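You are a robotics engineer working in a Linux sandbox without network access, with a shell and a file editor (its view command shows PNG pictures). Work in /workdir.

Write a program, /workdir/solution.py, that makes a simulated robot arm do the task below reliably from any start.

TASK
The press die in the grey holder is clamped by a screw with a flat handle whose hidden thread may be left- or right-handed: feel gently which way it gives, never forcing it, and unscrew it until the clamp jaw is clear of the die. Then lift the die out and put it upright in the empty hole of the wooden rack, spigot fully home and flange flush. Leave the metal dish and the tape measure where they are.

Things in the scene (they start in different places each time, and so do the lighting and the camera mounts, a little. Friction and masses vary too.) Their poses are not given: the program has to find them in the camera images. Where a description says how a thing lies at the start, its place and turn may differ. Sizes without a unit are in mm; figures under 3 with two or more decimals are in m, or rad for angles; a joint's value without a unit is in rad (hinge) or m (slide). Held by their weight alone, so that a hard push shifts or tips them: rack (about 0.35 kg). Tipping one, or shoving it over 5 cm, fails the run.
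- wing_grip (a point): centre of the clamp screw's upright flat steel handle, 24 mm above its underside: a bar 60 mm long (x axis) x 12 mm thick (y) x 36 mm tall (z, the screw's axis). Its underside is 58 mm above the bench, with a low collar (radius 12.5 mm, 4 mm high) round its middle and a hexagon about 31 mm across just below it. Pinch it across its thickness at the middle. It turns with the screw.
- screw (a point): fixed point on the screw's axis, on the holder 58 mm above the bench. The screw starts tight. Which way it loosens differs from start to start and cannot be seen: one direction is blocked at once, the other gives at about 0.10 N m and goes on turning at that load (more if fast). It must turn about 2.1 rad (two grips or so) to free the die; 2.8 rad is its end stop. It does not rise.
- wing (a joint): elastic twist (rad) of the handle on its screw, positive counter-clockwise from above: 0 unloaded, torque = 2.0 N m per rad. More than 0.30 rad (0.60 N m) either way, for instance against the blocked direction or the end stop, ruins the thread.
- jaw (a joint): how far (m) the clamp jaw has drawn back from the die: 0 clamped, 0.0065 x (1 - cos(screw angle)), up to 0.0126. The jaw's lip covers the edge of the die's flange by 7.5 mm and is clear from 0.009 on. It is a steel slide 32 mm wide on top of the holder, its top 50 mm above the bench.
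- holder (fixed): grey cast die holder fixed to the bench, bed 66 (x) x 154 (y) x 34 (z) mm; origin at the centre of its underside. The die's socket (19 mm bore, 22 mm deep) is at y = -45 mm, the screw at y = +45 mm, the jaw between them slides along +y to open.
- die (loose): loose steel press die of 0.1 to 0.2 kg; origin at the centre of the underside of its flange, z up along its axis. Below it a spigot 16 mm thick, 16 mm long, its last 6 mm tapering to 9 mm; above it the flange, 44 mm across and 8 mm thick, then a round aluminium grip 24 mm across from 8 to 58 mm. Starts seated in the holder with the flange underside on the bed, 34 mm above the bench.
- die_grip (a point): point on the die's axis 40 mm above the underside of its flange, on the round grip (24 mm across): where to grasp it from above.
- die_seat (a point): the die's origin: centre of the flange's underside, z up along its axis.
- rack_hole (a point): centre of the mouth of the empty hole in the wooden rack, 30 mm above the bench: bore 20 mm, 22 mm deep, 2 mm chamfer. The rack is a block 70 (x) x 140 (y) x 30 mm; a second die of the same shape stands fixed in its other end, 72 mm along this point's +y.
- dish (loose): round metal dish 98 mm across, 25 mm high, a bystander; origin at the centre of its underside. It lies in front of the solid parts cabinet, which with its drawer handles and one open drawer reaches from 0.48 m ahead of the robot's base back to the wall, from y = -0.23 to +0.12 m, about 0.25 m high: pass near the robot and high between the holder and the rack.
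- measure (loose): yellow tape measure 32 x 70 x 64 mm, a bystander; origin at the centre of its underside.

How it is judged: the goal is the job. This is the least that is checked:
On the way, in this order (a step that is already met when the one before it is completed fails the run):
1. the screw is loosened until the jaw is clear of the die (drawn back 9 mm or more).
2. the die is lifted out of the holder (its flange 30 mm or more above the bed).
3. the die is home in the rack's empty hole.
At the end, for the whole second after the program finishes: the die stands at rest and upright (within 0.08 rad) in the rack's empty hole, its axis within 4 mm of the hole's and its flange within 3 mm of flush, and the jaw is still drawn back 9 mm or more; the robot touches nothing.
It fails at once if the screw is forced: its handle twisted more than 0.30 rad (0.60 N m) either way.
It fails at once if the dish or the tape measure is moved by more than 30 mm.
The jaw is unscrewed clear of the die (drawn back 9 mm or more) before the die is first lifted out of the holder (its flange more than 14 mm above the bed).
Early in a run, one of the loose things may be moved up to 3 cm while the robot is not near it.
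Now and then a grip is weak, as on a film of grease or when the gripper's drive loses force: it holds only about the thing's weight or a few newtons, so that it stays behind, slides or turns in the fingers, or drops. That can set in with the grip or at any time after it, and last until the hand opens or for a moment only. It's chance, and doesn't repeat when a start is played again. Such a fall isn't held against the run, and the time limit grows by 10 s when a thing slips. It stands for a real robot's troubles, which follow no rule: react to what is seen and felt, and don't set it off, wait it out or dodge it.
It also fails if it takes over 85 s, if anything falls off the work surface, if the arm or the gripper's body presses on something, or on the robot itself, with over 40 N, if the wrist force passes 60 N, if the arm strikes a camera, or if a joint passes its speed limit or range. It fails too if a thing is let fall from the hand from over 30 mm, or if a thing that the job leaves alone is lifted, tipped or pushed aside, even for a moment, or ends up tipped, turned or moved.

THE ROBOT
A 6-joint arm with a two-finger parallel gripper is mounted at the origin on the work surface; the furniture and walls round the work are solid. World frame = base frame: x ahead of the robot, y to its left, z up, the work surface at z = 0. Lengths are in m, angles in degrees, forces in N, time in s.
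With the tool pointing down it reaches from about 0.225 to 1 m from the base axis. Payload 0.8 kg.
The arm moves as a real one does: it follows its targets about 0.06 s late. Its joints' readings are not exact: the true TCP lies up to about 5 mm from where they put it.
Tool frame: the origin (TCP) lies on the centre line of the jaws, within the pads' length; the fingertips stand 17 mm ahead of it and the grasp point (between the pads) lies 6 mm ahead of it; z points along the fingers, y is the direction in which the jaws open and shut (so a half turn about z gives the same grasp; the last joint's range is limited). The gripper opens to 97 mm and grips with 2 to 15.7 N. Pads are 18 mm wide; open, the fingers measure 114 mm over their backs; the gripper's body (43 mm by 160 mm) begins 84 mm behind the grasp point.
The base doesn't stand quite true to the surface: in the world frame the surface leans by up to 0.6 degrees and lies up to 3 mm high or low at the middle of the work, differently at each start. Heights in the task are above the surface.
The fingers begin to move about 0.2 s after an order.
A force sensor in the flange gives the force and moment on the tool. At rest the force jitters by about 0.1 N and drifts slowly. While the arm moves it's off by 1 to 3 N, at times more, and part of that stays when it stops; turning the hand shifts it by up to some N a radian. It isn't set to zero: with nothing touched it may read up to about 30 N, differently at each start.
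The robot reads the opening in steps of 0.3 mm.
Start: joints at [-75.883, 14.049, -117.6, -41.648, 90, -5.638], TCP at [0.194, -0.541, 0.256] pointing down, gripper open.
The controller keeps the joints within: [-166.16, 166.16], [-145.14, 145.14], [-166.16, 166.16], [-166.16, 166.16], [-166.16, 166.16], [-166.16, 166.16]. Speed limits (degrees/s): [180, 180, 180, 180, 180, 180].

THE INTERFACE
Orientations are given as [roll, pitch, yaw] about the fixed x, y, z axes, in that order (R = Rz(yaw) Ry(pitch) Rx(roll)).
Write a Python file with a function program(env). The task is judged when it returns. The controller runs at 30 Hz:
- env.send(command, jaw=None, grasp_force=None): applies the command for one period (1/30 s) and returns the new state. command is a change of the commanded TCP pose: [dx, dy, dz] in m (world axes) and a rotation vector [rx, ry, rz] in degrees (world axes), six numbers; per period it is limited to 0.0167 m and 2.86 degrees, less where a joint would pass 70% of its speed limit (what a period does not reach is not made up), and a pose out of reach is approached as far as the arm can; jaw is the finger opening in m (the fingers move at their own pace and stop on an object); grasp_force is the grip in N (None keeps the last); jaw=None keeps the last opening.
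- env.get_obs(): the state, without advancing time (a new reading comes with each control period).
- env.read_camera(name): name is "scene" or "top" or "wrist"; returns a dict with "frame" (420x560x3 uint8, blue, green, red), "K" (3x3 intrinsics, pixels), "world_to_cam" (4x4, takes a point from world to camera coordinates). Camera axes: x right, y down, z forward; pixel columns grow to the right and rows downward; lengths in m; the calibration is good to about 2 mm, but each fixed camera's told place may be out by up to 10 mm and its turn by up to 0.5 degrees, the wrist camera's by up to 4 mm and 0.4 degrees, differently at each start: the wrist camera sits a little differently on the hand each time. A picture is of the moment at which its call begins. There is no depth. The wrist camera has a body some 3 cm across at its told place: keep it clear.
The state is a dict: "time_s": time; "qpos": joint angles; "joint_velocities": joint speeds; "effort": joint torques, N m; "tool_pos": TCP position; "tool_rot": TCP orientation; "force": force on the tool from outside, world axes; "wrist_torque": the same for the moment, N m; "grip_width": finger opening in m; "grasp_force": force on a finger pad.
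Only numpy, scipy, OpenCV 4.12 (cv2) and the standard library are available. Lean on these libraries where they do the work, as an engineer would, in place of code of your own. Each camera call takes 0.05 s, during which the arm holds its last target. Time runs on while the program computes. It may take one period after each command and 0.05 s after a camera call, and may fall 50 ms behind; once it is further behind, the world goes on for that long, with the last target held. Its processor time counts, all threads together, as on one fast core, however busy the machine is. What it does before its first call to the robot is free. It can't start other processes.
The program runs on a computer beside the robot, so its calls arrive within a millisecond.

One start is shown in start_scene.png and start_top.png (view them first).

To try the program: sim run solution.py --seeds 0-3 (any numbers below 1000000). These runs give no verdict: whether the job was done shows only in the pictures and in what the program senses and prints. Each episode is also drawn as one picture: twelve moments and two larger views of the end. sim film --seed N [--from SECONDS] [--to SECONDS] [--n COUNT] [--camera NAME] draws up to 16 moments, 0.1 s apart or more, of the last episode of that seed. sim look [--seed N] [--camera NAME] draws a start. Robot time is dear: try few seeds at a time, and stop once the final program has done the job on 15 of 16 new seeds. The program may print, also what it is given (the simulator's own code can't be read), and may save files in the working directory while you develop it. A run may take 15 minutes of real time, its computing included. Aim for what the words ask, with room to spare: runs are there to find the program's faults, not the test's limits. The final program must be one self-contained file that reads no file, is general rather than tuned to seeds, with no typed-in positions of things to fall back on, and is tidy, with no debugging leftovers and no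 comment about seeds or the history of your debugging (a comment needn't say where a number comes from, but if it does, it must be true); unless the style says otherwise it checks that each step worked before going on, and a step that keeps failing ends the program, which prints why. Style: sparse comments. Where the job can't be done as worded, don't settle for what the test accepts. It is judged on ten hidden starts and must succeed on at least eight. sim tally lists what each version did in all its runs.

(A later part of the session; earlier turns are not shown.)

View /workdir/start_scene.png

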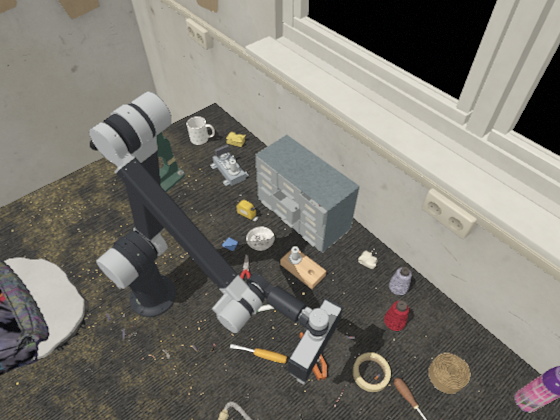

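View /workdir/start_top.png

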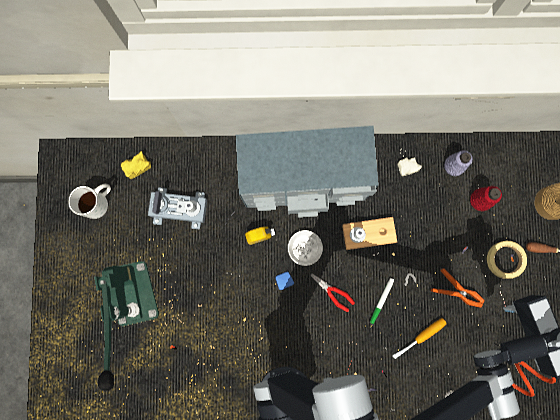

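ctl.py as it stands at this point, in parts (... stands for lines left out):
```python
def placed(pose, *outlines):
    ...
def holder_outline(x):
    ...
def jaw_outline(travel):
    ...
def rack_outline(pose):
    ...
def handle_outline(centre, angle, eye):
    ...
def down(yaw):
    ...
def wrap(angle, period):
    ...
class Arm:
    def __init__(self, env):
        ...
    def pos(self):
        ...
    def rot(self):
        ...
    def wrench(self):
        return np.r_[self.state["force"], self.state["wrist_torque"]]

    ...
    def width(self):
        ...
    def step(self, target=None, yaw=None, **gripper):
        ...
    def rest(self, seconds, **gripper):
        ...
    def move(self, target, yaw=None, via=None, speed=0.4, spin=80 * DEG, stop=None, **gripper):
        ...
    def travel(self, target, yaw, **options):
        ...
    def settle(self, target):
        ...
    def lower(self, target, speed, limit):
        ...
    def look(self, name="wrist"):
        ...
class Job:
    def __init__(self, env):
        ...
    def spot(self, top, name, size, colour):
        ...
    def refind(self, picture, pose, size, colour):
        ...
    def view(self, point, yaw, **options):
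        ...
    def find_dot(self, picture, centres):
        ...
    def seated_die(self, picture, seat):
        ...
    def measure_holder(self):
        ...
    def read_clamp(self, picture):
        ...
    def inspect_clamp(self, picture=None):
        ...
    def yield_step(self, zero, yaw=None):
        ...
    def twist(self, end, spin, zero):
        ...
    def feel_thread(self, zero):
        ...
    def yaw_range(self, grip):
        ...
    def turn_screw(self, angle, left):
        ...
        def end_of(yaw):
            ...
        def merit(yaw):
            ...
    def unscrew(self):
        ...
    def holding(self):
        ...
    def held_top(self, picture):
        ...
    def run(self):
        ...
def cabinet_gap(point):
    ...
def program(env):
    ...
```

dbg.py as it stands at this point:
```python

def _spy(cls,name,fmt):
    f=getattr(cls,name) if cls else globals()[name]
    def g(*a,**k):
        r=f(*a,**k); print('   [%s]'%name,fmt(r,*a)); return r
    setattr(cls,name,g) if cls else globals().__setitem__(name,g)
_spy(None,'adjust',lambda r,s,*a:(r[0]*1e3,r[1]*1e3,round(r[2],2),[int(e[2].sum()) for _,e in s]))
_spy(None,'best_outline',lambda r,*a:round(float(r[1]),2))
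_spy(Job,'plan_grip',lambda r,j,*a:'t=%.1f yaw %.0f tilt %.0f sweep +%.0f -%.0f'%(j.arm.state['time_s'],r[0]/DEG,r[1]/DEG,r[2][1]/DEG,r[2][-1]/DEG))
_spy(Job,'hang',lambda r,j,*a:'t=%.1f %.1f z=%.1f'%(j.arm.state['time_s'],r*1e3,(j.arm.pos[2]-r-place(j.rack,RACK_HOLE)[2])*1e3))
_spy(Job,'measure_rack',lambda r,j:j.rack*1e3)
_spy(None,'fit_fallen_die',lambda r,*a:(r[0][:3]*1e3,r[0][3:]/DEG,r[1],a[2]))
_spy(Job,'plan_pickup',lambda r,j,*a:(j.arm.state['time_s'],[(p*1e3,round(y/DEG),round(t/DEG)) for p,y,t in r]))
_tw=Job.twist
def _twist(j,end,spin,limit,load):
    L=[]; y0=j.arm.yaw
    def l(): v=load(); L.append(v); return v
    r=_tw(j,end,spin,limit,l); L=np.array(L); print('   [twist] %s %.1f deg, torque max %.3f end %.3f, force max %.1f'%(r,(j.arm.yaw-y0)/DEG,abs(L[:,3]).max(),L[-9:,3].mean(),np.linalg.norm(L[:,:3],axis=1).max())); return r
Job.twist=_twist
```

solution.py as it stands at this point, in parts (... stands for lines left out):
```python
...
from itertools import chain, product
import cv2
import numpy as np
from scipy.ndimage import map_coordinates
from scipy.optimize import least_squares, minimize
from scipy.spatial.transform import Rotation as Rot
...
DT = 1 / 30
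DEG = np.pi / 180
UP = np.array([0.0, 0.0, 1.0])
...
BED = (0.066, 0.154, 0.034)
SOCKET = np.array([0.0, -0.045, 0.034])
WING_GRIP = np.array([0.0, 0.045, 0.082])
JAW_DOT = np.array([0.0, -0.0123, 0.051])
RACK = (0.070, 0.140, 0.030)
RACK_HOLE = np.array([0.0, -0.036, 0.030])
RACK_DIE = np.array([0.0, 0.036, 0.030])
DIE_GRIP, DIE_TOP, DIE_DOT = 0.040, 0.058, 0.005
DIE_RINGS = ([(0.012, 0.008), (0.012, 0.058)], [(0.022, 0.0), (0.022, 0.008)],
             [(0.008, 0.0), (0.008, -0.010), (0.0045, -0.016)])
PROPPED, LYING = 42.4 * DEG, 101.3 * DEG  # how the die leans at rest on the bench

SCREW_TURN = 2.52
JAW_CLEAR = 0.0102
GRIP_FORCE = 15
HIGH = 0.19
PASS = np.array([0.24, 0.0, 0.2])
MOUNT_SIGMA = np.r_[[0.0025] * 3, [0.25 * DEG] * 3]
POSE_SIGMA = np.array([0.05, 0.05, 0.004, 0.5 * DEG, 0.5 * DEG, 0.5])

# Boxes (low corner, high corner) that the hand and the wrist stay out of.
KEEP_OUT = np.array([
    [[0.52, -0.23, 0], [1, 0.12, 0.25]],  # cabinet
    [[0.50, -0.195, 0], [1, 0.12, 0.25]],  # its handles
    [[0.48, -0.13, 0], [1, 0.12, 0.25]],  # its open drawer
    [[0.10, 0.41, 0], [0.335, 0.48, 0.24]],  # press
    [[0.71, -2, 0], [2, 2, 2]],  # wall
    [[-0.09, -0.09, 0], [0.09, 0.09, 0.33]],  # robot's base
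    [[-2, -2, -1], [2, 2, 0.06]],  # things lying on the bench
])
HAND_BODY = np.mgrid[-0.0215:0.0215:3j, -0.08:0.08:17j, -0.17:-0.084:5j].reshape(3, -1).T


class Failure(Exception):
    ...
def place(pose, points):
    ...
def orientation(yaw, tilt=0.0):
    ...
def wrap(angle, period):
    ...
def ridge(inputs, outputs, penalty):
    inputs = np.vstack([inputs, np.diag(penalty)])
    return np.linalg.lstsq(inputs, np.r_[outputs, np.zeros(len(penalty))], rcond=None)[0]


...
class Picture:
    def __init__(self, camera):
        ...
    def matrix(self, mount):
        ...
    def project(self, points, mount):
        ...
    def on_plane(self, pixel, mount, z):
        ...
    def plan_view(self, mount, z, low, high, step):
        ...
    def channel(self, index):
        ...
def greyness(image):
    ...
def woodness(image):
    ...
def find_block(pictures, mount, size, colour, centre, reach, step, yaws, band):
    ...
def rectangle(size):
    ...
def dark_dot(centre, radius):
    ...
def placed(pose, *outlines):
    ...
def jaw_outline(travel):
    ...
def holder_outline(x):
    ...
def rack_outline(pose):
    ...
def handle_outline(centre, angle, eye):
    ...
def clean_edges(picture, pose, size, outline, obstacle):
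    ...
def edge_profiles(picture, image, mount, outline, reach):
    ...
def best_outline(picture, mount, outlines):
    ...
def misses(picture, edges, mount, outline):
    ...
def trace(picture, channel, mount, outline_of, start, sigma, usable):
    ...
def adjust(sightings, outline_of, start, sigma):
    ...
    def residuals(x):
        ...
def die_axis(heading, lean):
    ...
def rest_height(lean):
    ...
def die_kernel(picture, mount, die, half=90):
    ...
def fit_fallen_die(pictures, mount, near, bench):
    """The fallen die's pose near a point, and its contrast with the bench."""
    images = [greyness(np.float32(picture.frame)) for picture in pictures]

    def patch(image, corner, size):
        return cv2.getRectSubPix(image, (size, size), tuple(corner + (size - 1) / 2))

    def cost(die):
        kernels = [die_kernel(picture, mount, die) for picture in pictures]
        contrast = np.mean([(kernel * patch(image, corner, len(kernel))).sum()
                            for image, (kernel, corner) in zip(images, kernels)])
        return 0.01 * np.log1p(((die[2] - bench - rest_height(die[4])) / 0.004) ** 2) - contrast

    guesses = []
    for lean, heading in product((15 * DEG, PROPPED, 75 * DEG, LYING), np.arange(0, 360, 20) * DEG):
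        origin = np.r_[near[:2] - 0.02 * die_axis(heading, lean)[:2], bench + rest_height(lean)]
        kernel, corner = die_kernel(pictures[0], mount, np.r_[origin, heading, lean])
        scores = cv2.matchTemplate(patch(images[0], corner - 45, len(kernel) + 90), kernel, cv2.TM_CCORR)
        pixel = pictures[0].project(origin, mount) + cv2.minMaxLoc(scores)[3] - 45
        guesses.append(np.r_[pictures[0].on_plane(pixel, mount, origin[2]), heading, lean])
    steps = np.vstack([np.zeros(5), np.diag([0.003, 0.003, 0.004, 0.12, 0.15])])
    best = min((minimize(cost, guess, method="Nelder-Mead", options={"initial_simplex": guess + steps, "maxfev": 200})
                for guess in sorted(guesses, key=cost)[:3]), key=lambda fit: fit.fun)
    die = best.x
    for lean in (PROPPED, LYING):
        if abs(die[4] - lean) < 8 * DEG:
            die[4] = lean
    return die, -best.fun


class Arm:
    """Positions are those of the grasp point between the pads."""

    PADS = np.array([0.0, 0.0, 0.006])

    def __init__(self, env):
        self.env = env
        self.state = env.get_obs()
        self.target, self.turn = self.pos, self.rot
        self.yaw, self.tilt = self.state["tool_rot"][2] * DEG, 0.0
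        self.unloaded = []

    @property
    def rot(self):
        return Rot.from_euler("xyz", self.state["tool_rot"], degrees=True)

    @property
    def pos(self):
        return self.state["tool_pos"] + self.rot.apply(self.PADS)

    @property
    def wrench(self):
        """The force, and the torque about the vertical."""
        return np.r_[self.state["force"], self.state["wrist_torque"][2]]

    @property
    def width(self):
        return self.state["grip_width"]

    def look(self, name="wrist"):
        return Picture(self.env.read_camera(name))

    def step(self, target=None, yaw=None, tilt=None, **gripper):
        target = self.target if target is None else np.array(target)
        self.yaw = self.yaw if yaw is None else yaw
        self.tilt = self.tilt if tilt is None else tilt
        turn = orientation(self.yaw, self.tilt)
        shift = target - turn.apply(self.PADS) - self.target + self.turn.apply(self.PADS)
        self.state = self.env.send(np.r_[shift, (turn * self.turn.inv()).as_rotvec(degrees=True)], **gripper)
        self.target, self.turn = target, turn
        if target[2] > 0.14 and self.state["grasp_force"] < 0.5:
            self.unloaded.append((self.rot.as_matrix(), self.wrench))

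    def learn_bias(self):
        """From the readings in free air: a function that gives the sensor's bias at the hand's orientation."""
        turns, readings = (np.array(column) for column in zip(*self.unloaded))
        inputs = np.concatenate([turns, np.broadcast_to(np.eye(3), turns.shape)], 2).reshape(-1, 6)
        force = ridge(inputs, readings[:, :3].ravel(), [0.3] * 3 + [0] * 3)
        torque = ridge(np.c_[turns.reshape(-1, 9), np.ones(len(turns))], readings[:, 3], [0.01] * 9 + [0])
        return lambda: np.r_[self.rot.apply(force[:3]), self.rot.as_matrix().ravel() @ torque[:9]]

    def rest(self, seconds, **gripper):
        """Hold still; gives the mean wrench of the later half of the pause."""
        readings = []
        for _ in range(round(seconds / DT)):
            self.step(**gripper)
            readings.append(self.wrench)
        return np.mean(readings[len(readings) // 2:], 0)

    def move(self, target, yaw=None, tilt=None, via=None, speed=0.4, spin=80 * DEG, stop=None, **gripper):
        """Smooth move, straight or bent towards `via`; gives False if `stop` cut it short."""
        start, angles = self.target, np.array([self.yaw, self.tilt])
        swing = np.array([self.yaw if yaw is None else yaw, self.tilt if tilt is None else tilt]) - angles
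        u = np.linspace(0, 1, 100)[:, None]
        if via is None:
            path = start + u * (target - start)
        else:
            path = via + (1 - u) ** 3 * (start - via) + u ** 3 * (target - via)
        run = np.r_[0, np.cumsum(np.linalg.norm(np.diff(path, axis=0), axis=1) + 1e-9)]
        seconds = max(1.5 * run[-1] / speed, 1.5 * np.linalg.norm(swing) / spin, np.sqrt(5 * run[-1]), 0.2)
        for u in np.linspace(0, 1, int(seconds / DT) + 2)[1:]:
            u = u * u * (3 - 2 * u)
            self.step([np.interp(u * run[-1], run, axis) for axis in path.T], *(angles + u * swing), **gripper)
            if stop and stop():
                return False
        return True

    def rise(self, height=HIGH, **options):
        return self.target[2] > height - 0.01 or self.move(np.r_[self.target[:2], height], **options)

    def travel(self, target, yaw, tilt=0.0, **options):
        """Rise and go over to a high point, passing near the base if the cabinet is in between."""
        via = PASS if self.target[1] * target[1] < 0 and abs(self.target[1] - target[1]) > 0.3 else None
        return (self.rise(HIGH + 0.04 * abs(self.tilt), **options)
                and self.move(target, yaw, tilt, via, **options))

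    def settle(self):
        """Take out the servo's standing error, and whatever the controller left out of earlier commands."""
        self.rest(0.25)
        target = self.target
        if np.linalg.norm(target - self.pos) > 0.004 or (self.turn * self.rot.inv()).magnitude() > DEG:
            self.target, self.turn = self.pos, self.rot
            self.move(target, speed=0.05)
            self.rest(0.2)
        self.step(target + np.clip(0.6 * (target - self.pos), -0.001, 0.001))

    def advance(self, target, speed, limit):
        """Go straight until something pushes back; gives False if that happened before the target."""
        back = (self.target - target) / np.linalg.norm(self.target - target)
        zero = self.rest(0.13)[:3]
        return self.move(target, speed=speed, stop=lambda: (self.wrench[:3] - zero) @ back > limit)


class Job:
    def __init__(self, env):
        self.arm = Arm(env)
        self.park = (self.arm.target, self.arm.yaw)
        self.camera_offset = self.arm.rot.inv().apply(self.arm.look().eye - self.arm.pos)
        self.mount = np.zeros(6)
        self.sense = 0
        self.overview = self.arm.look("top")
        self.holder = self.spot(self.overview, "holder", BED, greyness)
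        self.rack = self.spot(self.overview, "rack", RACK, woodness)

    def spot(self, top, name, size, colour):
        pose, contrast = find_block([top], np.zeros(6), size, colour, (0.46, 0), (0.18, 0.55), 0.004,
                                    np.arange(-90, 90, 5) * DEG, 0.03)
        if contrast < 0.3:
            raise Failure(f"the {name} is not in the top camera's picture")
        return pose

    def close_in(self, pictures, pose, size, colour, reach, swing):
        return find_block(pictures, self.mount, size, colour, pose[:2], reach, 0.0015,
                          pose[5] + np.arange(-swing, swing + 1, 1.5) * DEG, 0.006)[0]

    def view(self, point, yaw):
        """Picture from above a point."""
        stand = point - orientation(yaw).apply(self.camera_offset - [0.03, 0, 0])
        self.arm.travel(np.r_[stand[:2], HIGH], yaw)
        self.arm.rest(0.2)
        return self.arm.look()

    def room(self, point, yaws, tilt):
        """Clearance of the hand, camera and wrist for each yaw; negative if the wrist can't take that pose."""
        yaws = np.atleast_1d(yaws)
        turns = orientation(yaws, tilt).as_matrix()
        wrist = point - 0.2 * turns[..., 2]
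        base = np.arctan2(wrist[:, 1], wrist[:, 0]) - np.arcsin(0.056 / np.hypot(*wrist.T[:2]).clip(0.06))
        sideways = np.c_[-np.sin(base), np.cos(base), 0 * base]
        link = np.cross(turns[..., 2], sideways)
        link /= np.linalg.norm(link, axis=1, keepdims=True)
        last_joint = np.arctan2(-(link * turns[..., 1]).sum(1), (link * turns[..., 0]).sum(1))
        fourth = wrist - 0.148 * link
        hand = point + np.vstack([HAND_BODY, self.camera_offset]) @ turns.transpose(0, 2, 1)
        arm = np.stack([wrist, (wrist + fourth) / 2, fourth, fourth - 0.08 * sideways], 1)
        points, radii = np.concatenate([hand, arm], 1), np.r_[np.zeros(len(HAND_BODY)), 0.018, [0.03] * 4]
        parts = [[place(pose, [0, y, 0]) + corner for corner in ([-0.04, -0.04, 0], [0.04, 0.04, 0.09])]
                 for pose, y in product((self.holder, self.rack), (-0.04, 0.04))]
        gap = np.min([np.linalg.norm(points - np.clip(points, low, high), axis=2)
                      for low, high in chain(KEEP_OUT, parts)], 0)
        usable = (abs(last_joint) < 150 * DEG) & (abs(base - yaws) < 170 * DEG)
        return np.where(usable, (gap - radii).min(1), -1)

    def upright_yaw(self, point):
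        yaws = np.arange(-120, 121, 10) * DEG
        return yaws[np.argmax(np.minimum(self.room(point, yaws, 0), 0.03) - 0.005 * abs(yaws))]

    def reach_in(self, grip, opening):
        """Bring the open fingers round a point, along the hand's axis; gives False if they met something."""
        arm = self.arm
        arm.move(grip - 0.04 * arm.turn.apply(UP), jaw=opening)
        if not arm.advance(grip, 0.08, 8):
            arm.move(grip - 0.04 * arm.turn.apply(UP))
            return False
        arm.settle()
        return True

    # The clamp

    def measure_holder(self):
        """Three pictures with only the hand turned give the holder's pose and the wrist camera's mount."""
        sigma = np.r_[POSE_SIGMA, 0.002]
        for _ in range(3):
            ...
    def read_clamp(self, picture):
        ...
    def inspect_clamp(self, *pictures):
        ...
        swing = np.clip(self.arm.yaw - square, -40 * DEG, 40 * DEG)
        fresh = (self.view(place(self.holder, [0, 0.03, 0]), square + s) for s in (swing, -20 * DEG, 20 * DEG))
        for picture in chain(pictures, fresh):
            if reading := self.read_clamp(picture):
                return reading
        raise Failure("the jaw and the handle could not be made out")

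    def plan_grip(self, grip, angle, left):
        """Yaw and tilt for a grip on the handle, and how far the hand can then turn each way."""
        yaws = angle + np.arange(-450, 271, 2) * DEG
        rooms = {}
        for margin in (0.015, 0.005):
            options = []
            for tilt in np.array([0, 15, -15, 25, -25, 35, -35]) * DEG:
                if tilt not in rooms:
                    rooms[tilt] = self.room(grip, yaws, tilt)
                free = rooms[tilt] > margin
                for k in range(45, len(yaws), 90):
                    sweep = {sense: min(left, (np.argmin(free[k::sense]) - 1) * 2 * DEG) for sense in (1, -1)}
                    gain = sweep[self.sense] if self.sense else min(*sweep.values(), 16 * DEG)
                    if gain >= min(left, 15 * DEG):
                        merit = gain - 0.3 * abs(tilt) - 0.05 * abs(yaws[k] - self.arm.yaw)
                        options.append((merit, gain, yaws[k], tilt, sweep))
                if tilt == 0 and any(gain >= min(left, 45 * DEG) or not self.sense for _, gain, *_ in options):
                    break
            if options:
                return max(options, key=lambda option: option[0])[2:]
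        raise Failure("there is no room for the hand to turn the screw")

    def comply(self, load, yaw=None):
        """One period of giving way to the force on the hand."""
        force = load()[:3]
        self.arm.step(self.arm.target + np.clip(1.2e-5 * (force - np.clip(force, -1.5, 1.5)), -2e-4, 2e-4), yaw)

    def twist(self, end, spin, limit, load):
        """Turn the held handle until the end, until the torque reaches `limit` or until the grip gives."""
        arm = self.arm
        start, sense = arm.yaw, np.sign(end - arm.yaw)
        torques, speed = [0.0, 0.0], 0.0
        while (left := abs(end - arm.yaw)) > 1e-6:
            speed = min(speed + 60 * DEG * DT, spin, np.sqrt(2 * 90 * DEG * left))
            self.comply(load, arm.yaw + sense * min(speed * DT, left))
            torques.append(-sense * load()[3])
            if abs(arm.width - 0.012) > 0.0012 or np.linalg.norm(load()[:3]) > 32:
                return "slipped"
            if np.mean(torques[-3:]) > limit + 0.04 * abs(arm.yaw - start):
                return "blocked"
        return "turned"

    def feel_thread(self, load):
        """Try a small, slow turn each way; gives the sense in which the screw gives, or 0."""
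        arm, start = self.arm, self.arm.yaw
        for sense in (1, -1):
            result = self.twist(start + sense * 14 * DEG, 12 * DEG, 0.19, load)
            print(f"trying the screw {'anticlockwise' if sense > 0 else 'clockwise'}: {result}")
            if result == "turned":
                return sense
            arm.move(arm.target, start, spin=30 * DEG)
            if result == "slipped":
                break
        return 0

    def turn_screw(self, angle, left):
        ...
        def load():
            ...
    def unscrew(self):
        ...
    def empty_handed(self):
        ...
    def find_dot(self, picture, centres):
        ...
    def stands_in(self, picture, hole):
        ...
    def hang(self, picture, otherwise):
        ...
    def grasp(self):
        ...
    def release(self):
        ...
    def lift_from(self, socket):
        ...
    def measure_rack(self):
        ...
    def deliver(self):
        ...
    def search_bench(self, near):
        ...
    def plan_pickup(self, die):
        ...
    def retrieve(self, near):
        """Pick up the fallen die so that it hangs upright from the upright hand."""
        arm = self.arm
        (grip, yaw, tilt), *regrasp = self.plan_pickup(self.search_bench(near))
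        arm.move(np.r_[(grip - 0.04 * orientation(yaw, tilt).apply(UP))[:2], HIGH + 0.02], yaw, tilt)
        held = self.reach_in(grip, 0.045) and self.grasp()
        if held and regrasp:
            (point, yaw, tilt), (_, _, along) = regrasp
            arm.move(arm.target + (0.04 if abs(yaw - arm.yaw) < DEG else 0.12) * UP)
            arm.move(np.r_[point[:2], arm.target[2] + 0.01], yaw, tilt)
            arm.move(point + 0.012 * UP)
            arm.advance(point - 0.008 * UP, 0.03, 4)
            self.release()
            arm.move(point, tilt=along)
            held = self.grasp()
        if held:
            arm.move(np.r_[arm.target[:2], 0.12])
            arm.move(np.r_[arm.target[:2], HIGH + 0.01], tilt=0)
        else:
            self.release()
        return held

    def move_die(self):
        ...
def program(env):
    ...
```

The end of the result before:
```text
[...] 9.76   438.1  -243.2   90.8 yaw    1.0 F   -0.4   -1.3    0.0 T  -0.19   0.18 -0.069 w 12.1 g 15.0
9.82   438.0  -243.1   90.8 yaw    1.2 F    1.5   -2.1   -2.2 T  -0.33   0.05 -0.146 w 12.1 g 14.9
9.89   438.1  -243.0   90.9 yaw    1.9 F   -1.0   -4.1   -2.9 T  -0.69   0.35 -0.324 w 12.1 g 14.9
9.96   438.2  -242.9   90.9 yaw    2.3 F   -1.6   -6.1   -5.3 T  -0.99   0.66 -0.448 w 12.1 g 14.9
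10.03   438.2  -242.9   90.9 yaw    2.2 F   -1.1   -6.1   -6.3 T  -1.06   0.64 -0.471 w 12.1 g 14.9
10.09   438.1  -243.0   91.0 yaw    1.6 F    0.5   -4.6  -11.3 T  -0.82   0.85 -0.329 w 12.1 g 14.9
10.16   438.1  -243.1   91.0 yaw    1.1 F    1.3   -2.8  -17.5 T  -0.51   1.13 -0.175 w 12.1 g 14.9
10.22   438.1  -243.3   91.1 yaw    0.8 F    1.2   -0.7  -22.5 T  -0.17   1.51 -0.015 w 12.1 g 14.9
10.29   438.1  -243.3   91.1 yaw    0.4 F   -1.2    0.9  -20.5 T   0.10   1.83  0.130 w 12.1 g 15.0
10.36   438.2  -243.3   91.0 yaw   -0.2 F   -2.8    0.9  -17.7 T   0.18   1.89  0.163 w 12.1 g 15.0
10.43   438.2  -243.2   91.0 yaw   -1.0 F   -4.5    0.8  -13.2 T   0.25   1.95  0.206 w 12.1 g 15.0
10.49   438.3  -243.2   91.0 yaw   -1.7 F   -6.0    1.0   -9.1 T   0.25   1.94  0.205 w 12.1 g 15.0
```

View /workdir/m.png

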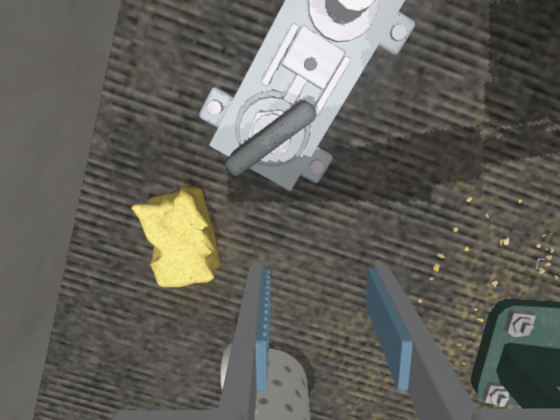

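```bash
cd /workdir; cat > ed.py <<'E'
s=open('solution.py').read()
def rep(a,b,n=1):
    global s
    assert s.count(a)>=1,a
    if n==1: assert s.count(a)==1,a
    s=s.replace(a,b)
def between(a,b,new):
    global s
    i=s.index(a); j=s.index(b,i); s=s[:i]+new+s[j:]
E
cat > e1.py <<'E'
exec(open('ed.py').read())
rep('''        """The force, and the torque about the vertical."""
        return np.r_[self.state["force"], self.state["wrist_torque"][2]]''','''        return np.r_[self.state["force"], self.state["wrist_torque"]]''')
rep("np.r_[outputs, np.zeros(len(penalty))]","np.concatenate([outputs, np.zeros((len(penalty), *outputs.shape[1:]))])")
rep('''    inputs = np.vstack([inputs, np.diag(penalty)])
    return np.linalg.lstsq(inputs, np.concatenate([outputs, np.zeros((len(penalty), *outputs.shape[1:]))]), rcond=None)[0]''','''    return np.linalg.solve(inputs.T @ inputs + np.diag(penalty) ** 2, inputs.T @ outputs)''')
rep("readings[:, 3], [0.01]","readings[:, 3:], [0.01]")
rep("[[0.71, -2, 0], [2, 2, 2]],  # wall","[[0.72, -2, 0], [2, 2, 2]],  # wall")
rep("        self.sense = 0\n","        self.senses = [1, -1]\n")
between("    def reach_in","    # The clamp",'''    def reach_in(self, grip, opening):
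        """Lower the open fingers round a point; gives False if they met something."""
        arm = self.arm
        arm.move(grip + 0.035 * UP, speed=0.2, jaw=opening)
        if not arm.advance(grip, 0.08, 8):
            arm.move(grip + 0.035 * UP)
            return False
        arm.settle()
        return True

''')
between("    def plan_grip","    def comply",'''    def plan_grip(self, grip, angle, left):
        """Yaw and tilt for a grip on the handle, and how far the hand can then turn in each likely sense."""
        yaws = angle + np.arange(-450, 271, 2) * DEG
        rooms = {}
        for margin in (0.015, 0.006):
            options = []
            for tilt in np.array([0, 15, -15, 25, -25, 35, -35, 45, -45]) * DEG:
                if tilt not in rooms:
                    rooms[tilt] = self.room(grip, yaws, tilt)
                free = rooms[tilt] > margin
                for k in range(45, len(yaws), 90):
                    sweeps = {sense: min(left, (np.argmin(free[k::sense]) - 1) * 2 * DEG) for sense in self.senses}
                    sweeps = {sense: sweep for sense, sweep in sweeps.items() if sweep >= min(left, PROBE)}
                    if sweeps:
                        gain = sum(sweep + 60 * DEG for sweep in sweeps.values()) / len(self.senses)
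                        merit = gain - abs(tilt) - 0.15 * abs(yaws[k] - self.arm.yaw)
                        options.append((merit, yaws[k], tilt, sweeps))
                if tilt == 0 and any(len(sweeps) == len(self.senses) and sum(sweeps.values()) >= min(left, 50 * DEG)
                                     for *_, sweeps in options):
                    break
            if options:
                return max(options, key=lambda option: option[0])[1:]
        raise Failure("there is no room for the hand to turn the screw")

''')
between("    def feel_thread","    # The die",'''    def feel_thread(self, senses, load):
        """Try a small, slow turn in each sense; gives the one in which the screw gives, or 0."""
        arm, start = self.arm, self.arm.yaw
        for sense in senses:
            result = self.twist(start + sense * PROBE, 12 * DEG, 0.19, load)
            print(f"trying the screw {'anticlockwise' if sense > 0 else 'clockwise'}: {result}")
            if result == "turned":
                self.senses = [sense]
                return sense
            arm.move(arm.target, start, spin=30 * DEG)
            if result == "slipped":
                break
            self.senses = [-sense] if len(self.senses) == 2 else [1, -1]
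        return 0

    def turn_screw(self, angle, turned):
        """One grip on the handle; gives True if it seemed to turn."""
        arm = self.arm
        grip = place(self.holder, WING_GRIP)
        start, tilt, sweeps = self.plan_grip(grip, angle, max(SCREW_TURN - turned, 3 * DEG))
        above = np.r_[grip[:2], HIGH + 0.04 * abs(tilt)]
        if tilt:
            # A swing in free air teaches the sensor's bias at this tilt.
            arm.move(above + 0.01 * UP, start + np.sign(np.arctan2(grip[1], grip[0]) - start) * 45 * DEG, tilt)
        arm.move(above, start, tilt, jaw=0.04)
        bias = arm.learn_bias()
        if not self.reach_in(grip, 0.04):
            print("the hand met something above the handle")
            return False
        zero = arm.rest(0.2) - bias()

        def load():
            """Force, and torque on the screw, taken about the hand's axis so that side forces have no lever."""
            wrench = arm.wrench - bias() - zero
            return np.r_[wrench[:3], -wrench[3:] @ arm.rot.apply(UP) / np.cos(tilt)]

        arm.rest(0.4, jaw=0, grasp_force=GRIP_FORCE)
        for _ in range(9):
            self.comply(load)
        sense = self.senses[0] if turned else self.feel_thread(sweeps, load)
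        if sense:
            result = self.twist(start + sense * sweeps[sense], 45 * DEG, 0.26, load)
            print(f"handle {result} after {(arm.yaw - start) / DEG:.0f} degrees")
            arm.move(arm.target, arm.yaw - sense * (8 if result == "blocked" else 2) * DEG)
        arm.rest(0.45, jaw=0.04)
        return sense != 0

    def unscrew(self):
        clamped, tight = _, angle = self.inspect_clamp(self.measure_holder())
        turned = 0
        for _ in range(6):
            gave = self.turn_screw(angle, turned)
            travel, angle = self.inspect_clamp()
            print(f"jaw drawn back {1000 * (travel - clamped):.1f} mm")
            if travel - clamped > JAW_CLEAR:
                return
            if gave:
                turned = wrap(self.senses[0] * (angle - tight) - 80 * DEG, np.pi) + 80 * DEG
                if turned < 5 * DEG:
                    self.senses, turned = [1, -1], 0
        raise Failure("the jaw would not come clear of the die")

''')
rep("JAW_CLEAR = 0.0102\n","PROBE = 14 * DEG\nJAW_CLEAR = 0.0102\n")
rep("np.linalg.norm(load()[:3]) > 32","np.linalg.norm(load()[:3]) > 38")
rep("arm.move(np.r_[(grip - 0.04 * orientation(yaw, tilt).apply(UP))[:2], HIGH + 0.02], yaw, tilt)","arm.move(np.r_[grip[:2], HIGH + 0.02], yaw, tilt)")
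open('solution.py','w').write(s)
E
python3 e1.py
sed -i "s|'t=%.1f yaw %.0f tilt %.0f sweep +%.0f -%.0f'%(j.arm.state\['time_s'\],r\[0\]/DEG,r\[1\]/DEG,r\[2\]\[1\]/DEG,r\[2\]\[-1\]/DEG)|'t=%.1f yaw %.0f tilt %.0f sweep %s'%(j.arm.state['time_s'],r[0]/DEG,r[1]/DEG,{k:round(v/DEG) for k,v in r[2].items()})|" dbg.py
cat > t12.py <<'E'
from solution import *
import types,sys,collections
from multiprocessing import Pool
def one(a):
    h,sense=a
    J=Job.__new__(Job); J.camera_offset=np.array([.0812,-.014,-.1417]); J.rack=np.array([.47,-np.sign(h[1])*.33,0,0,0,0]); J.holder=np.array([h[0],h[1],0,0,0,h[2]*DEG])
    J.senses=[1,-1]; J.arm=types.SimpleNamespace(yaw=(h[2]+35)*DEG); g=place(J.holder,WING_GRIP); turned=0; out=[]
    try:
        while turned<2.2 and len(out)<7:
            y,t,sw=J.plan_grip(g,(h[2]*DEG+sense*turned)%np.pi,SCREW_TURN-turned)
            if sense in sw: turned+=sw[sense]-3*DEG; J.senses=[sense]; J.arm.yaw=h[2]*DEG+np.clip(y+sense*sw[sense]-h[2]*DEG,-.7,.7)
            else: J.senses=[sense]
            out.append((round(y/DEG),round(t/DEG),round(sw.get(sense,0)/DEG)))
    except Failure: out.append('FAIL')
    d=place(J.holder,SOCKET)+.04*UP; y=J.upright_yaw(d)
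    return h,sense,out,round(y/DEG),round(J.room(d,y,0)[0]*1e3)
H=[(round(r*np.cos(a*DEG),3),round(r*np.sin(a*DEG),3),y) for r in (.5,.55,.6,.65) for a in (-42,-36,-32,24,33,42) for y in (-32,0,20)]
with Pool(4) as p:
    for r in p.map(one,[(h,s) for h in H for s in (1,-1)]):
        if len(r[2])>2 or 'FAIL' in r[2] or r[4]<25: print(r)
E
OMP_NUM_THREADS=1 python3 t12.py
```

```text
((np.float64(0.405), np.float64(-0.294), -32), -1, [(-32, 25, 22), (-51, 45, 14), (-62, -35, 114)], 0, 68)
((np.float64(0.424), np.float64(-0.265), -32), -1, [(-32, 25, 0), (-32, 35, 18), 'FAIL'], 0, 53)
((np.float64(0.424), np.float64(-0.265), 0), 1, [(0, 15, 94), (91, 25, 16), 'FAIL'], 0, 50)
((np.float64(0.424), np.float64(-0.265), 0), -1, [(0, 15, 50), (-47, 15, 14), 'FAIL'], 0, 50)
((np.float64(0.424), np.float64(-0.265), 20), 1, [(-160, 0, 66), (-97, -15, 30), (-70, 15, 54)], 0, 45)
((np.float64(0.424), np.float64(-0.265), 20), -1, [(-160, 0, 24), (-1, 15, 72), (-70, -15, 54)], 0, 45)
((np.float64(0.457), np.float64(0.203), 0), 1, [(0, 0, 144)], 100, 20)
((np.float64(0.457), np.float64(0.203), 0), -1, [(0, 0, 126), (57, 0, 21)], 100, 20)
((np.float64(0.457), np.float64(0.203), 20), 1, [(20, 0, 144)], 90, 18)
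((np.float64(0.457), np.float64(0.203), 20), -1, [(20, 0, 144)], 90, 18)
((np.float64(0.372), np.float64(0.335), -32), 1, [(-32, 0, 50), (15, -15, 20), (32, -35, 20), (49, 45, 63)], 0, 33)
((np.float64(0.372), np.float64(0.335), -32), -1, [(-32, 0, 58), (-87, -15, 18), (78, 25, 14), (67, 45, 18), (52, -35, 48)], 0, 33)
((np.float64(0.372), np.float64(0.335), 0), 1, [(0, -25, 26), (23, -45, 18), 'FAIL'], 0, 43)
((np.float64(0.372), np.float64(0.335), 0), -1, [(0, -25, 110), (73, 45, 20), 'FAIL'], 0, 43)
((np.float64(0.372), np.float64(0.335), 20), 1, [(20, -35, 0), (20, -45, 18), 'FAIL'], 0, 48)
((np.float64(0.445), np.float64(-0.323), 0), 1, [(0, 15, 108), (-75, -25, 20), (-58, -45, 18)], 0, 68)
((np.float64(0.466), np.float64(-0.291), -32), 1, ['FAIL'], 0, 60)
((np.float64(0.466), np.float64(-0.291), -32), -1, ['FAIL'], 0, 60)
((np.float64(0.466), np.float64(-0.291), 0), 1, [(0, 25, 102), (-81, -45, 20), 'FAIL'], 0, 42)
((np.float64(0.466), np.float64(-0.291), 0), -1, [(0, 25, 24), (-21, 45, 18), 'FAIL'], 0, 42)
((np.float64(0.466), np.float64(-0.291), 20), 1, [(-160, 0, 54), (-109, -25, 32), (-80, -45, 20), 'FAIL'], 10, 38)
((np.float64(0.466), np.float64(-0.291), 20), -1, [(-160, 0, 24), (-1, 25, 34), (-32, 45, 18), 'FAIL'], 10, 38)
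((np.float64(0.409), np.float64(0.368), 0), 1, [(0, 0, 30), (27, -15, 20), (44, -35, 20), (61, -45, 14), (72, 45, 72)], 0, 53)
((np.float64(0.409), np.float64(0.368), 0), -1, [(0, 0, 58), (-55, -25, 32), (-84, -35, 14), (-95, -45, 14), (74, -45, 38)], 0, 53)
((np.float64(0.409), np.float64(0.368), 20), 1, [(20, -25, 22), (39, -45, 20), 'FAIL'], 0, 68)
((np.float64(0.409), np.float64(0.368), 20), -1, [(20, -25, 110), (-87, -45, 22), 'FAIL'], 0, 68)
((np.float64(0.485), np.float64(-0.353), -32), 1, [(-32, -35, 16), (-19, 45, 112), (-90, 0, 22)], 0, 68)
((np.float64(0.485), np.float64(-0.353), 0), -1, [(0, 15, 14), (-11, 25, 14), (-22, -35, 122)], 0, 68)
((np.float64(0.485), np.float64(-0.353), 20), -1, [(-160, 0, 28), (-5, 15, 30), (-32, -15, 92)], 0, 68)
((np.float64(0.509), np.float64(-0.318), -32), 1, ['FAIL'], 0, 48)
((np.float64(0.509), np.float64(-0.318), -32), -1, ['FAIL'], 0, 48)
((np.float64(0.509), np.float64(-0.318), 0), 1, [(0, 35, 104), (-79, -25, 20), (-62, -45, 18)], 0, 53)
((np.float64(0.509), np.float64(-0.318), 0), -1, [(0, 35, 0), (0, 45, 18), 'FAIL'], 0, 53)
((np.float64(0.509), np.float64(-0.318), 20), 1, [(20, 25, 86), (-77, -25, 20), (-60, -45, 18), 'FAIL'], 0, 50)
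((np.float64(0.509), np.float64(-0.318), 20), -1, [(20, 25, 24), (-1, 35, 14), (-12, 45, 16), 'FAIL'], 0, 50)
((np.float64(0.548), np.float64(0.244), 20), 1, [(20, 0, 144)], 60, 17)
((np.float64(0.548), np.float64(0.244), 20), -1, [(20, 0, 144)], 60, 17)
((np.float64(0.446), np.float64(0.401), 20), 1, [(20, 0, 40), (57, -15, 32), (-94, 0, 78)], 0, 68)
((np.float64(0.446), np.float64(0.401), 20), -1, [(20, 0, 80), (-57, -15, 34), (92, 0, 36)], 0, 68)
((np.float64(0.551), np.float64(-0.344), -32), 1, [(-32, -15, 0), 'FAIL'], 0, 68)
((np.float64(0.551), np.float64(-0.344), 0), -1, [(0, 45, 0), 'FAIL'], 0, 68)
((np.float64(0.551), np.float64(-0.344), 20), 1, [(20, 35, 82), (-81, -15, 36), (-48, -35, 20)], 0, 54)
((np.float64(0.551), np.float64(-0.344), 20), -1, [(20, 35, 18), (5, 45, 14), 'FAIL'], 0, 54)
((np.float64(0.594), np.float64(0.264), -32), 1, [(148, 0, 22), (-13, 45, 62), (46, 0, 66)], 0, 8)
((np.float64(0.594), np.float64(0.264), -32), -1, [(148, 0, 124), (27, 35, 23)], 0, 8)
((np.float64(0.594), np.float64(0.264), 0), 1, [(0, 0, 144)], 0, -5)
((np.float64(0.594), np.float64(0.264), 0), -1, [(0, 0, 126), (57, 0, 21)], 0, -5)
((np.float64(0.594), np.float64(0.264), 20), 1, [(20, 0, 144)], 0, -6)
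((np.float64(0.594), np.float64(0.264), 20), -1, [(20, 0, 144)], 0, -6)
```

```bash
cd /workdir; mkdir -p L; for s in 10 11 12 13 14 15 $(seq 100 159); do f=$(sim look --seed $s --camera top | awk '{print $2}'); mv $f L/$s.png; done
cat > t13.py <<'E'
from solution import *
import pickle,glob
log,pics=pickle.load(open('d/r_1799218926450.pk','rb')); c=dict([c for n,c,o in pics if n=='top'][0]); ref=c['frame']
sift=cv2.SIFT_create(3000); m=np.zeros(ref.shape[:2],np.uint8); m[140:380]=255
k0,d0=sift.detectAndCompute(ref,m); J=Job.__new__(Job); out=[]
def spot(P,size,col): return find_block([P],np.zeros(6),size,col,(0.46,0),(0.18,0.55),0.004,np.arange(-90,90,5)*DEG,0.03)
off=np.array([.4422,-.2878])-spot(Picture(c),BED,greyness)[0][:2]
for f in sorted(glob.glob('L/*'),key=lambda f:int(f[2:-4])):
    im=cv2.imread(f); k,d=sift.detectAndCompute(im,m); M=[a for a,b in cv2.BFMatcher().knnMatch(d,d0,k=2) if a.distance<.75*b.distance]
    H,_=cv2.findHomography(np.float32([k[a.queryIdx].pt for a in M]),np.float32([k0[a.trainIdx].pt for a in M]),cv2.RANSAC,1.5)
    c['frame']=cv2.warpPerspective(im,H,(560,420),borderMode=cv2.BORDER_REPLICATE); P=Picture(c)
    (h,a),(r,b)=spot(P,BED,greyness),spot(P,RACK,woodness); h[:2]+=off; r[:2]+=off; out.append((int(f[2:-4]),h,r))
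    g=place(h,WING_GRIP); print(f,'H %.3f %.3f %4.0f  r%.2f az%.0f (%.2f) gap %.0f| R %.3f %.3f %4.0f (%.2f)'%(h[0],h[1],h[5]/DEG,np.hypot(*h[:2]),np.arctan2(h[1],h[0])/DEG,a,1e3*np.hypot(max(.52-g[0],0),max(-.23-g[1],g[1]-.12,0)),r[0],r[1],r[5]/DEG,b))
pickle.dump(out,open('d/dist.pk','wb'))
E
OMP_NUM_THREADS=1 python3 t13.py; sim tally | tail -3
```

```text
L/10.png H 0.578 0.268  -25  r0.64 az25 (0.73) gap 189| R 0.445 -0.341   10 (0.78)
L/11.png H 0.446 0.316  -35  r0.55 az35 (0.69) gap 238| R 0.453 -0.409  -10 (0.77)
L/12.png H 0.494 -0.392  -20  r0.63 az-38 (0.73) gap 120| R 0.517 0.343  -10 (0.76)
L/13.png H 0.470 -0.336  -30  r0.58 az-36 (0.75) gap 72| R 0.465 0.283  -15 (0.76)
L/14.png H 0.442 -0.288    0  r0.53 az-33 (0.73) gap 79| R 0.557 0.315   10 (0.75)
L/15.png H 0.418 0.268  -30  r0.50 az33 (0.73) gap 203| R 0.421 -0.449   -5 (0.77)
L/100.png H 0.430 0.324  -30  r0.54 az37 (0.69) gap 252| R 0.501 -0.409   15 (0.76)
L/101.png H 0.458 -0.320   25  r0.56 az-35 (0.72) gap 95| R 0.541 0.235   -5 (0.78)
L/102.png H 0.574 0.232  -35  r0.62 az22 (0.62) gap 149| R 0.429 -0.277    0 (0.78)
L/103.png H 0.430 -0.392   15  r0.58 az-42 (0.73) gap 156| R 0.485 0.207    5 (0.74)
L/104.png H 0.454 0.240   -5  r0.51 az28 (0.75) gap 176| R 0.457 -0.325   -5 (0.78)
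L/105.png H 0.502 0.324    5  r0.60 az33 (0.72) gap 250| R 0.501 -0.409    0 (0.76)
L/106.png H 0.418 -0.420   15  r0.59 az-45 (0.74) gap 185| R 0.533 0.287  -10 (0.76)
L/107.png H 0.370 0.232   15  r0.44 az32 (0.74) gap 224| R 0.421 -0.389   15 (0.78)
L/108.png H 0.470 0.308  -20  r0.56 az33 (0.69) gap 233| R 0.541 -0.341   15 (0.78)
L/109.png H 0.478 -0.400  -15  r0.62 az-40 (0.74) gap 130| R 0.477 0.207    0 (0.76)
L/110.png H 0.426 -0.312   15  r0.53 az-36 (0.75) gap 112| R 0.489 0.379   10 (0.76)
L/111.png H 0.450 0.308    0  r0.55 az34 (0.77) gap 243| R 0.421 -0.445   15 (0.78)
L/112.png H 0.546 0.276    0  r0.61 az27 (0.71) gap 201| R 0.401 -0.301  -10 (0.79)
L/113.png H 0.530 0.356   30  r0.64 az34 (0.74) gap 275| R 0.433 -0.405  -10 (0.77)
L/114.png H 0.458 -0.436    0  r0.63 az-44 (0.74) gap 172| R 0.465 0.207    0 (0.75)
L/115.png H 0.430 -0.336    0  r0.55 az-38 (0.77) gap 108| R 0.529 0.259   -5 (0.73)
L/116.png H 0.526 0.312   30  r0.61 az31 (0.76) gap 232| R 0.417 -0.405    0 (0.63)
L/117.png H 0.434 0.296  -15  r0.53 az34 (0.67) gap 232| R 0.433 -0.329   -5 (0.79)
L/118.png H 0.454 -0.304   15  r0.55 az-34 (0.77) gap 83| R 0.553 0.343   15 (0.78)
L/119.png H 0.518 0.324  -30  r0.61 az32 (0.69) gap 243| R 0.509 -0.365  -15 (0.77)
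L/120.png H 0.410 0.268   15  r0.49 az33 (0.72) gap 227| R 0.497 -0.361   -5 (0.77)
L/121.png H 0.482 0.328   10  r0.58 az34 (0.69) gap 257| R 0.389 -0.269   -5 (0.80)
L/122.png H 0.450 0.208  -15  r0.50 az25 (0.71) gap 144| R 0.445 -0.393  -15 (0.76)
L/123.png H 0.462 -0.340  -25  r0.57 az-36 (0.76) gap 79| R 0.477 0.291  -10 (0.78)
L/124.png H 0.518 -0.392  -10  r0.65 az-37 (0.75) gap 117| R 0.481 0.271    5 (0.77)
L/125.png H 0.534 0.304    0  r0.61 az30 (0.71) gap 229| R 0.457 -0.281   15 (0.78)
L/126.png H 0.522 0.352    5  r0.63 az34 (0.70) gap 277| R 0.421 -0.457   15 (0.78)
L/127.png H 0.466 0.308   35  r0.56 az33 (0.75) gap 239| R 0.401 -0.301   10 (0.79)
L/128.png H 0.390 -0.288    5  r0.48 az-36 (0.73) gap 134| R 0.457 0.319   10 (0.77)
L/129.png H 0.426 -0.444    0  r0.62 az-46 (0.72) gap 193| R 0.553 0.323   -5 (0.76)
L/130.png H 0.462 -0.428  -30  r0.63 az-43 (0.71) gap 163| R 0.429 0.251    0 (0.78)
L/131.png H 0.514 0.336  -30  r0.61 az33 (0.70) gap 255| R 0.425 -0.377    5 (0.76)
L/132.png H 0.474 -0.368   10  r0.60 az-38 (0.76) gap 108| R 0.357 0.287   15 (0.76)
L/133.png H 0.462 0.220   10  r0.51 az25 (0.76) gap 159| R 0.429 -0.397   15 (0.78)
L/134.png H 0.458 -0.344  -10  r0.57 az-37 (0.74) gap 88| R 0.449 0.271    5 (0.77)
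L/135.png H 0.370 0.248   10  r0.45 az34 (0.71) gap 234| R 0.457 -0.373    0 (0.77)
L/136.png H 0.466 0.264    0  r0.54 az30 (0.76) gap 197| R 0.453 -0.333  -10 (0.79)
L/137.png H 0.494 0.336   35  r0.60 az34 (0.74) gap 258| R 0.421 -0.385   -5 (0.78)
L/138.png H 0.478 0.384   10  r0.61 az39 (0.69) gap 312| R 0.429 -0.373  -10 (0.78)
L/139.png H 0.414 0.216  -10  r0.47 az28 (0.72) gap 171| R 0.473 -0.337  -10 (0.79)
L/140.png H 0.586 0.260  -30  r0.64 az24 (0.69) gap 179| R 0.497 -0.385  -10 (0.77)
L/141.png H 0.438 -0.372  -10  r0.57 az-40 (0.74) gap 122| R 0.469 0.399   -5 (0.74)
L/142.png H 0.454 -0.272   25  r0.53 az-31 (0.72) gap 85| R 0.469 0.339  -10 (0.75)
L/143.png H 0.430 0.296   20  r0.52 az35 (0.71) gap 242| R 0.425 -0.305  -15 (0.78)
L/144.png H 0.418 -0.312    0  r0.52 az-37 (0.76) gap 108| R 0.549 0.223   10 (0.77)
L/145.png H 0.546 0.336   15  r0.64 az32 (0.73) gap 260| R 0.473 -0.433   10 (0.78)
L/146.png H 0.550 0.240  -10  r0.60 az24 (0.71) gap 165| R 0.449 -0.265   10 (0.79)
L/147.png H 0.430 -0.292   20  r0.52 az-34 (0.73) gap 107| R 0.541 0.351   10 (0.74)
L/148.png H 0.426 -0.272    0  r0.51 az-33 (0.79) gap 94| R 0.365 0.263  -10 (0.79)
L/149.png H 0.478 0.352   10  r0.59 az36 (0.72) gap 281| R 0.405 -0.421   15 (0.78)
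L/150.png H 0.466 0.360  -15  r0.59 az38 (0.68) gap 287| R 0.401 -0.341  -15 (0.79)
L/151.png H 0.438 -0.364   -5  r0.57 az-40 (0.73) gap 118| R 0.501 0.311   15 (0.75)
L/152.png H 0.422 -0.356  -15  r0.55 az-40 (0.72) gap 119| R 0.493 0.219   -5 (0.78)
L/153.png H 0.386 0.240   20  r0.45 az32 (0.75) gap 221| R 0.453 -0.381    5 (0.77)
L/154.png H 0.462 0.288   -5  r0.54 az32 (0.74) gap 220| R 0.433 -0.301   15 (0.79)
L/155.png H 0.422 -0.404   15  r0.58 az-44 (0.76) gap 170| R 0.421 -0.397   10 (0.60)
L/156.png H 0.494 -0.340  -35  r0.60 az-35 (0.77) gap 73| R 0.505 0.335   10 (0.77)
L/157.png H 0.442 -0.280    0  r0.52 az-32 (0.70) gap 78| R 0.489 0.231   10 (0.79)
L/158.png H 0.418 -0.328    0  r0.53 az-38 (0.73) gap 115| R 0.513 0.227   15 (0.78)
L/159.png H 0.462 -0.416  -20  r0.62 az-42 (0.72) gap 150| R 0.385 0.287   15 (0.76)
version 6, p2.py: 1 runs, on seeds 10; peak wrist force 1 N, highest fall 0 mm, largest shift of a thing to be left alone 0 mm
version 7, dev.py: 4 runs, on seeds 10,12-14; peak wrist force 22 N, highest fall 0 mm, largest shift of a thing to be left alone 0 mm
The program as it stands hasn't run.
```

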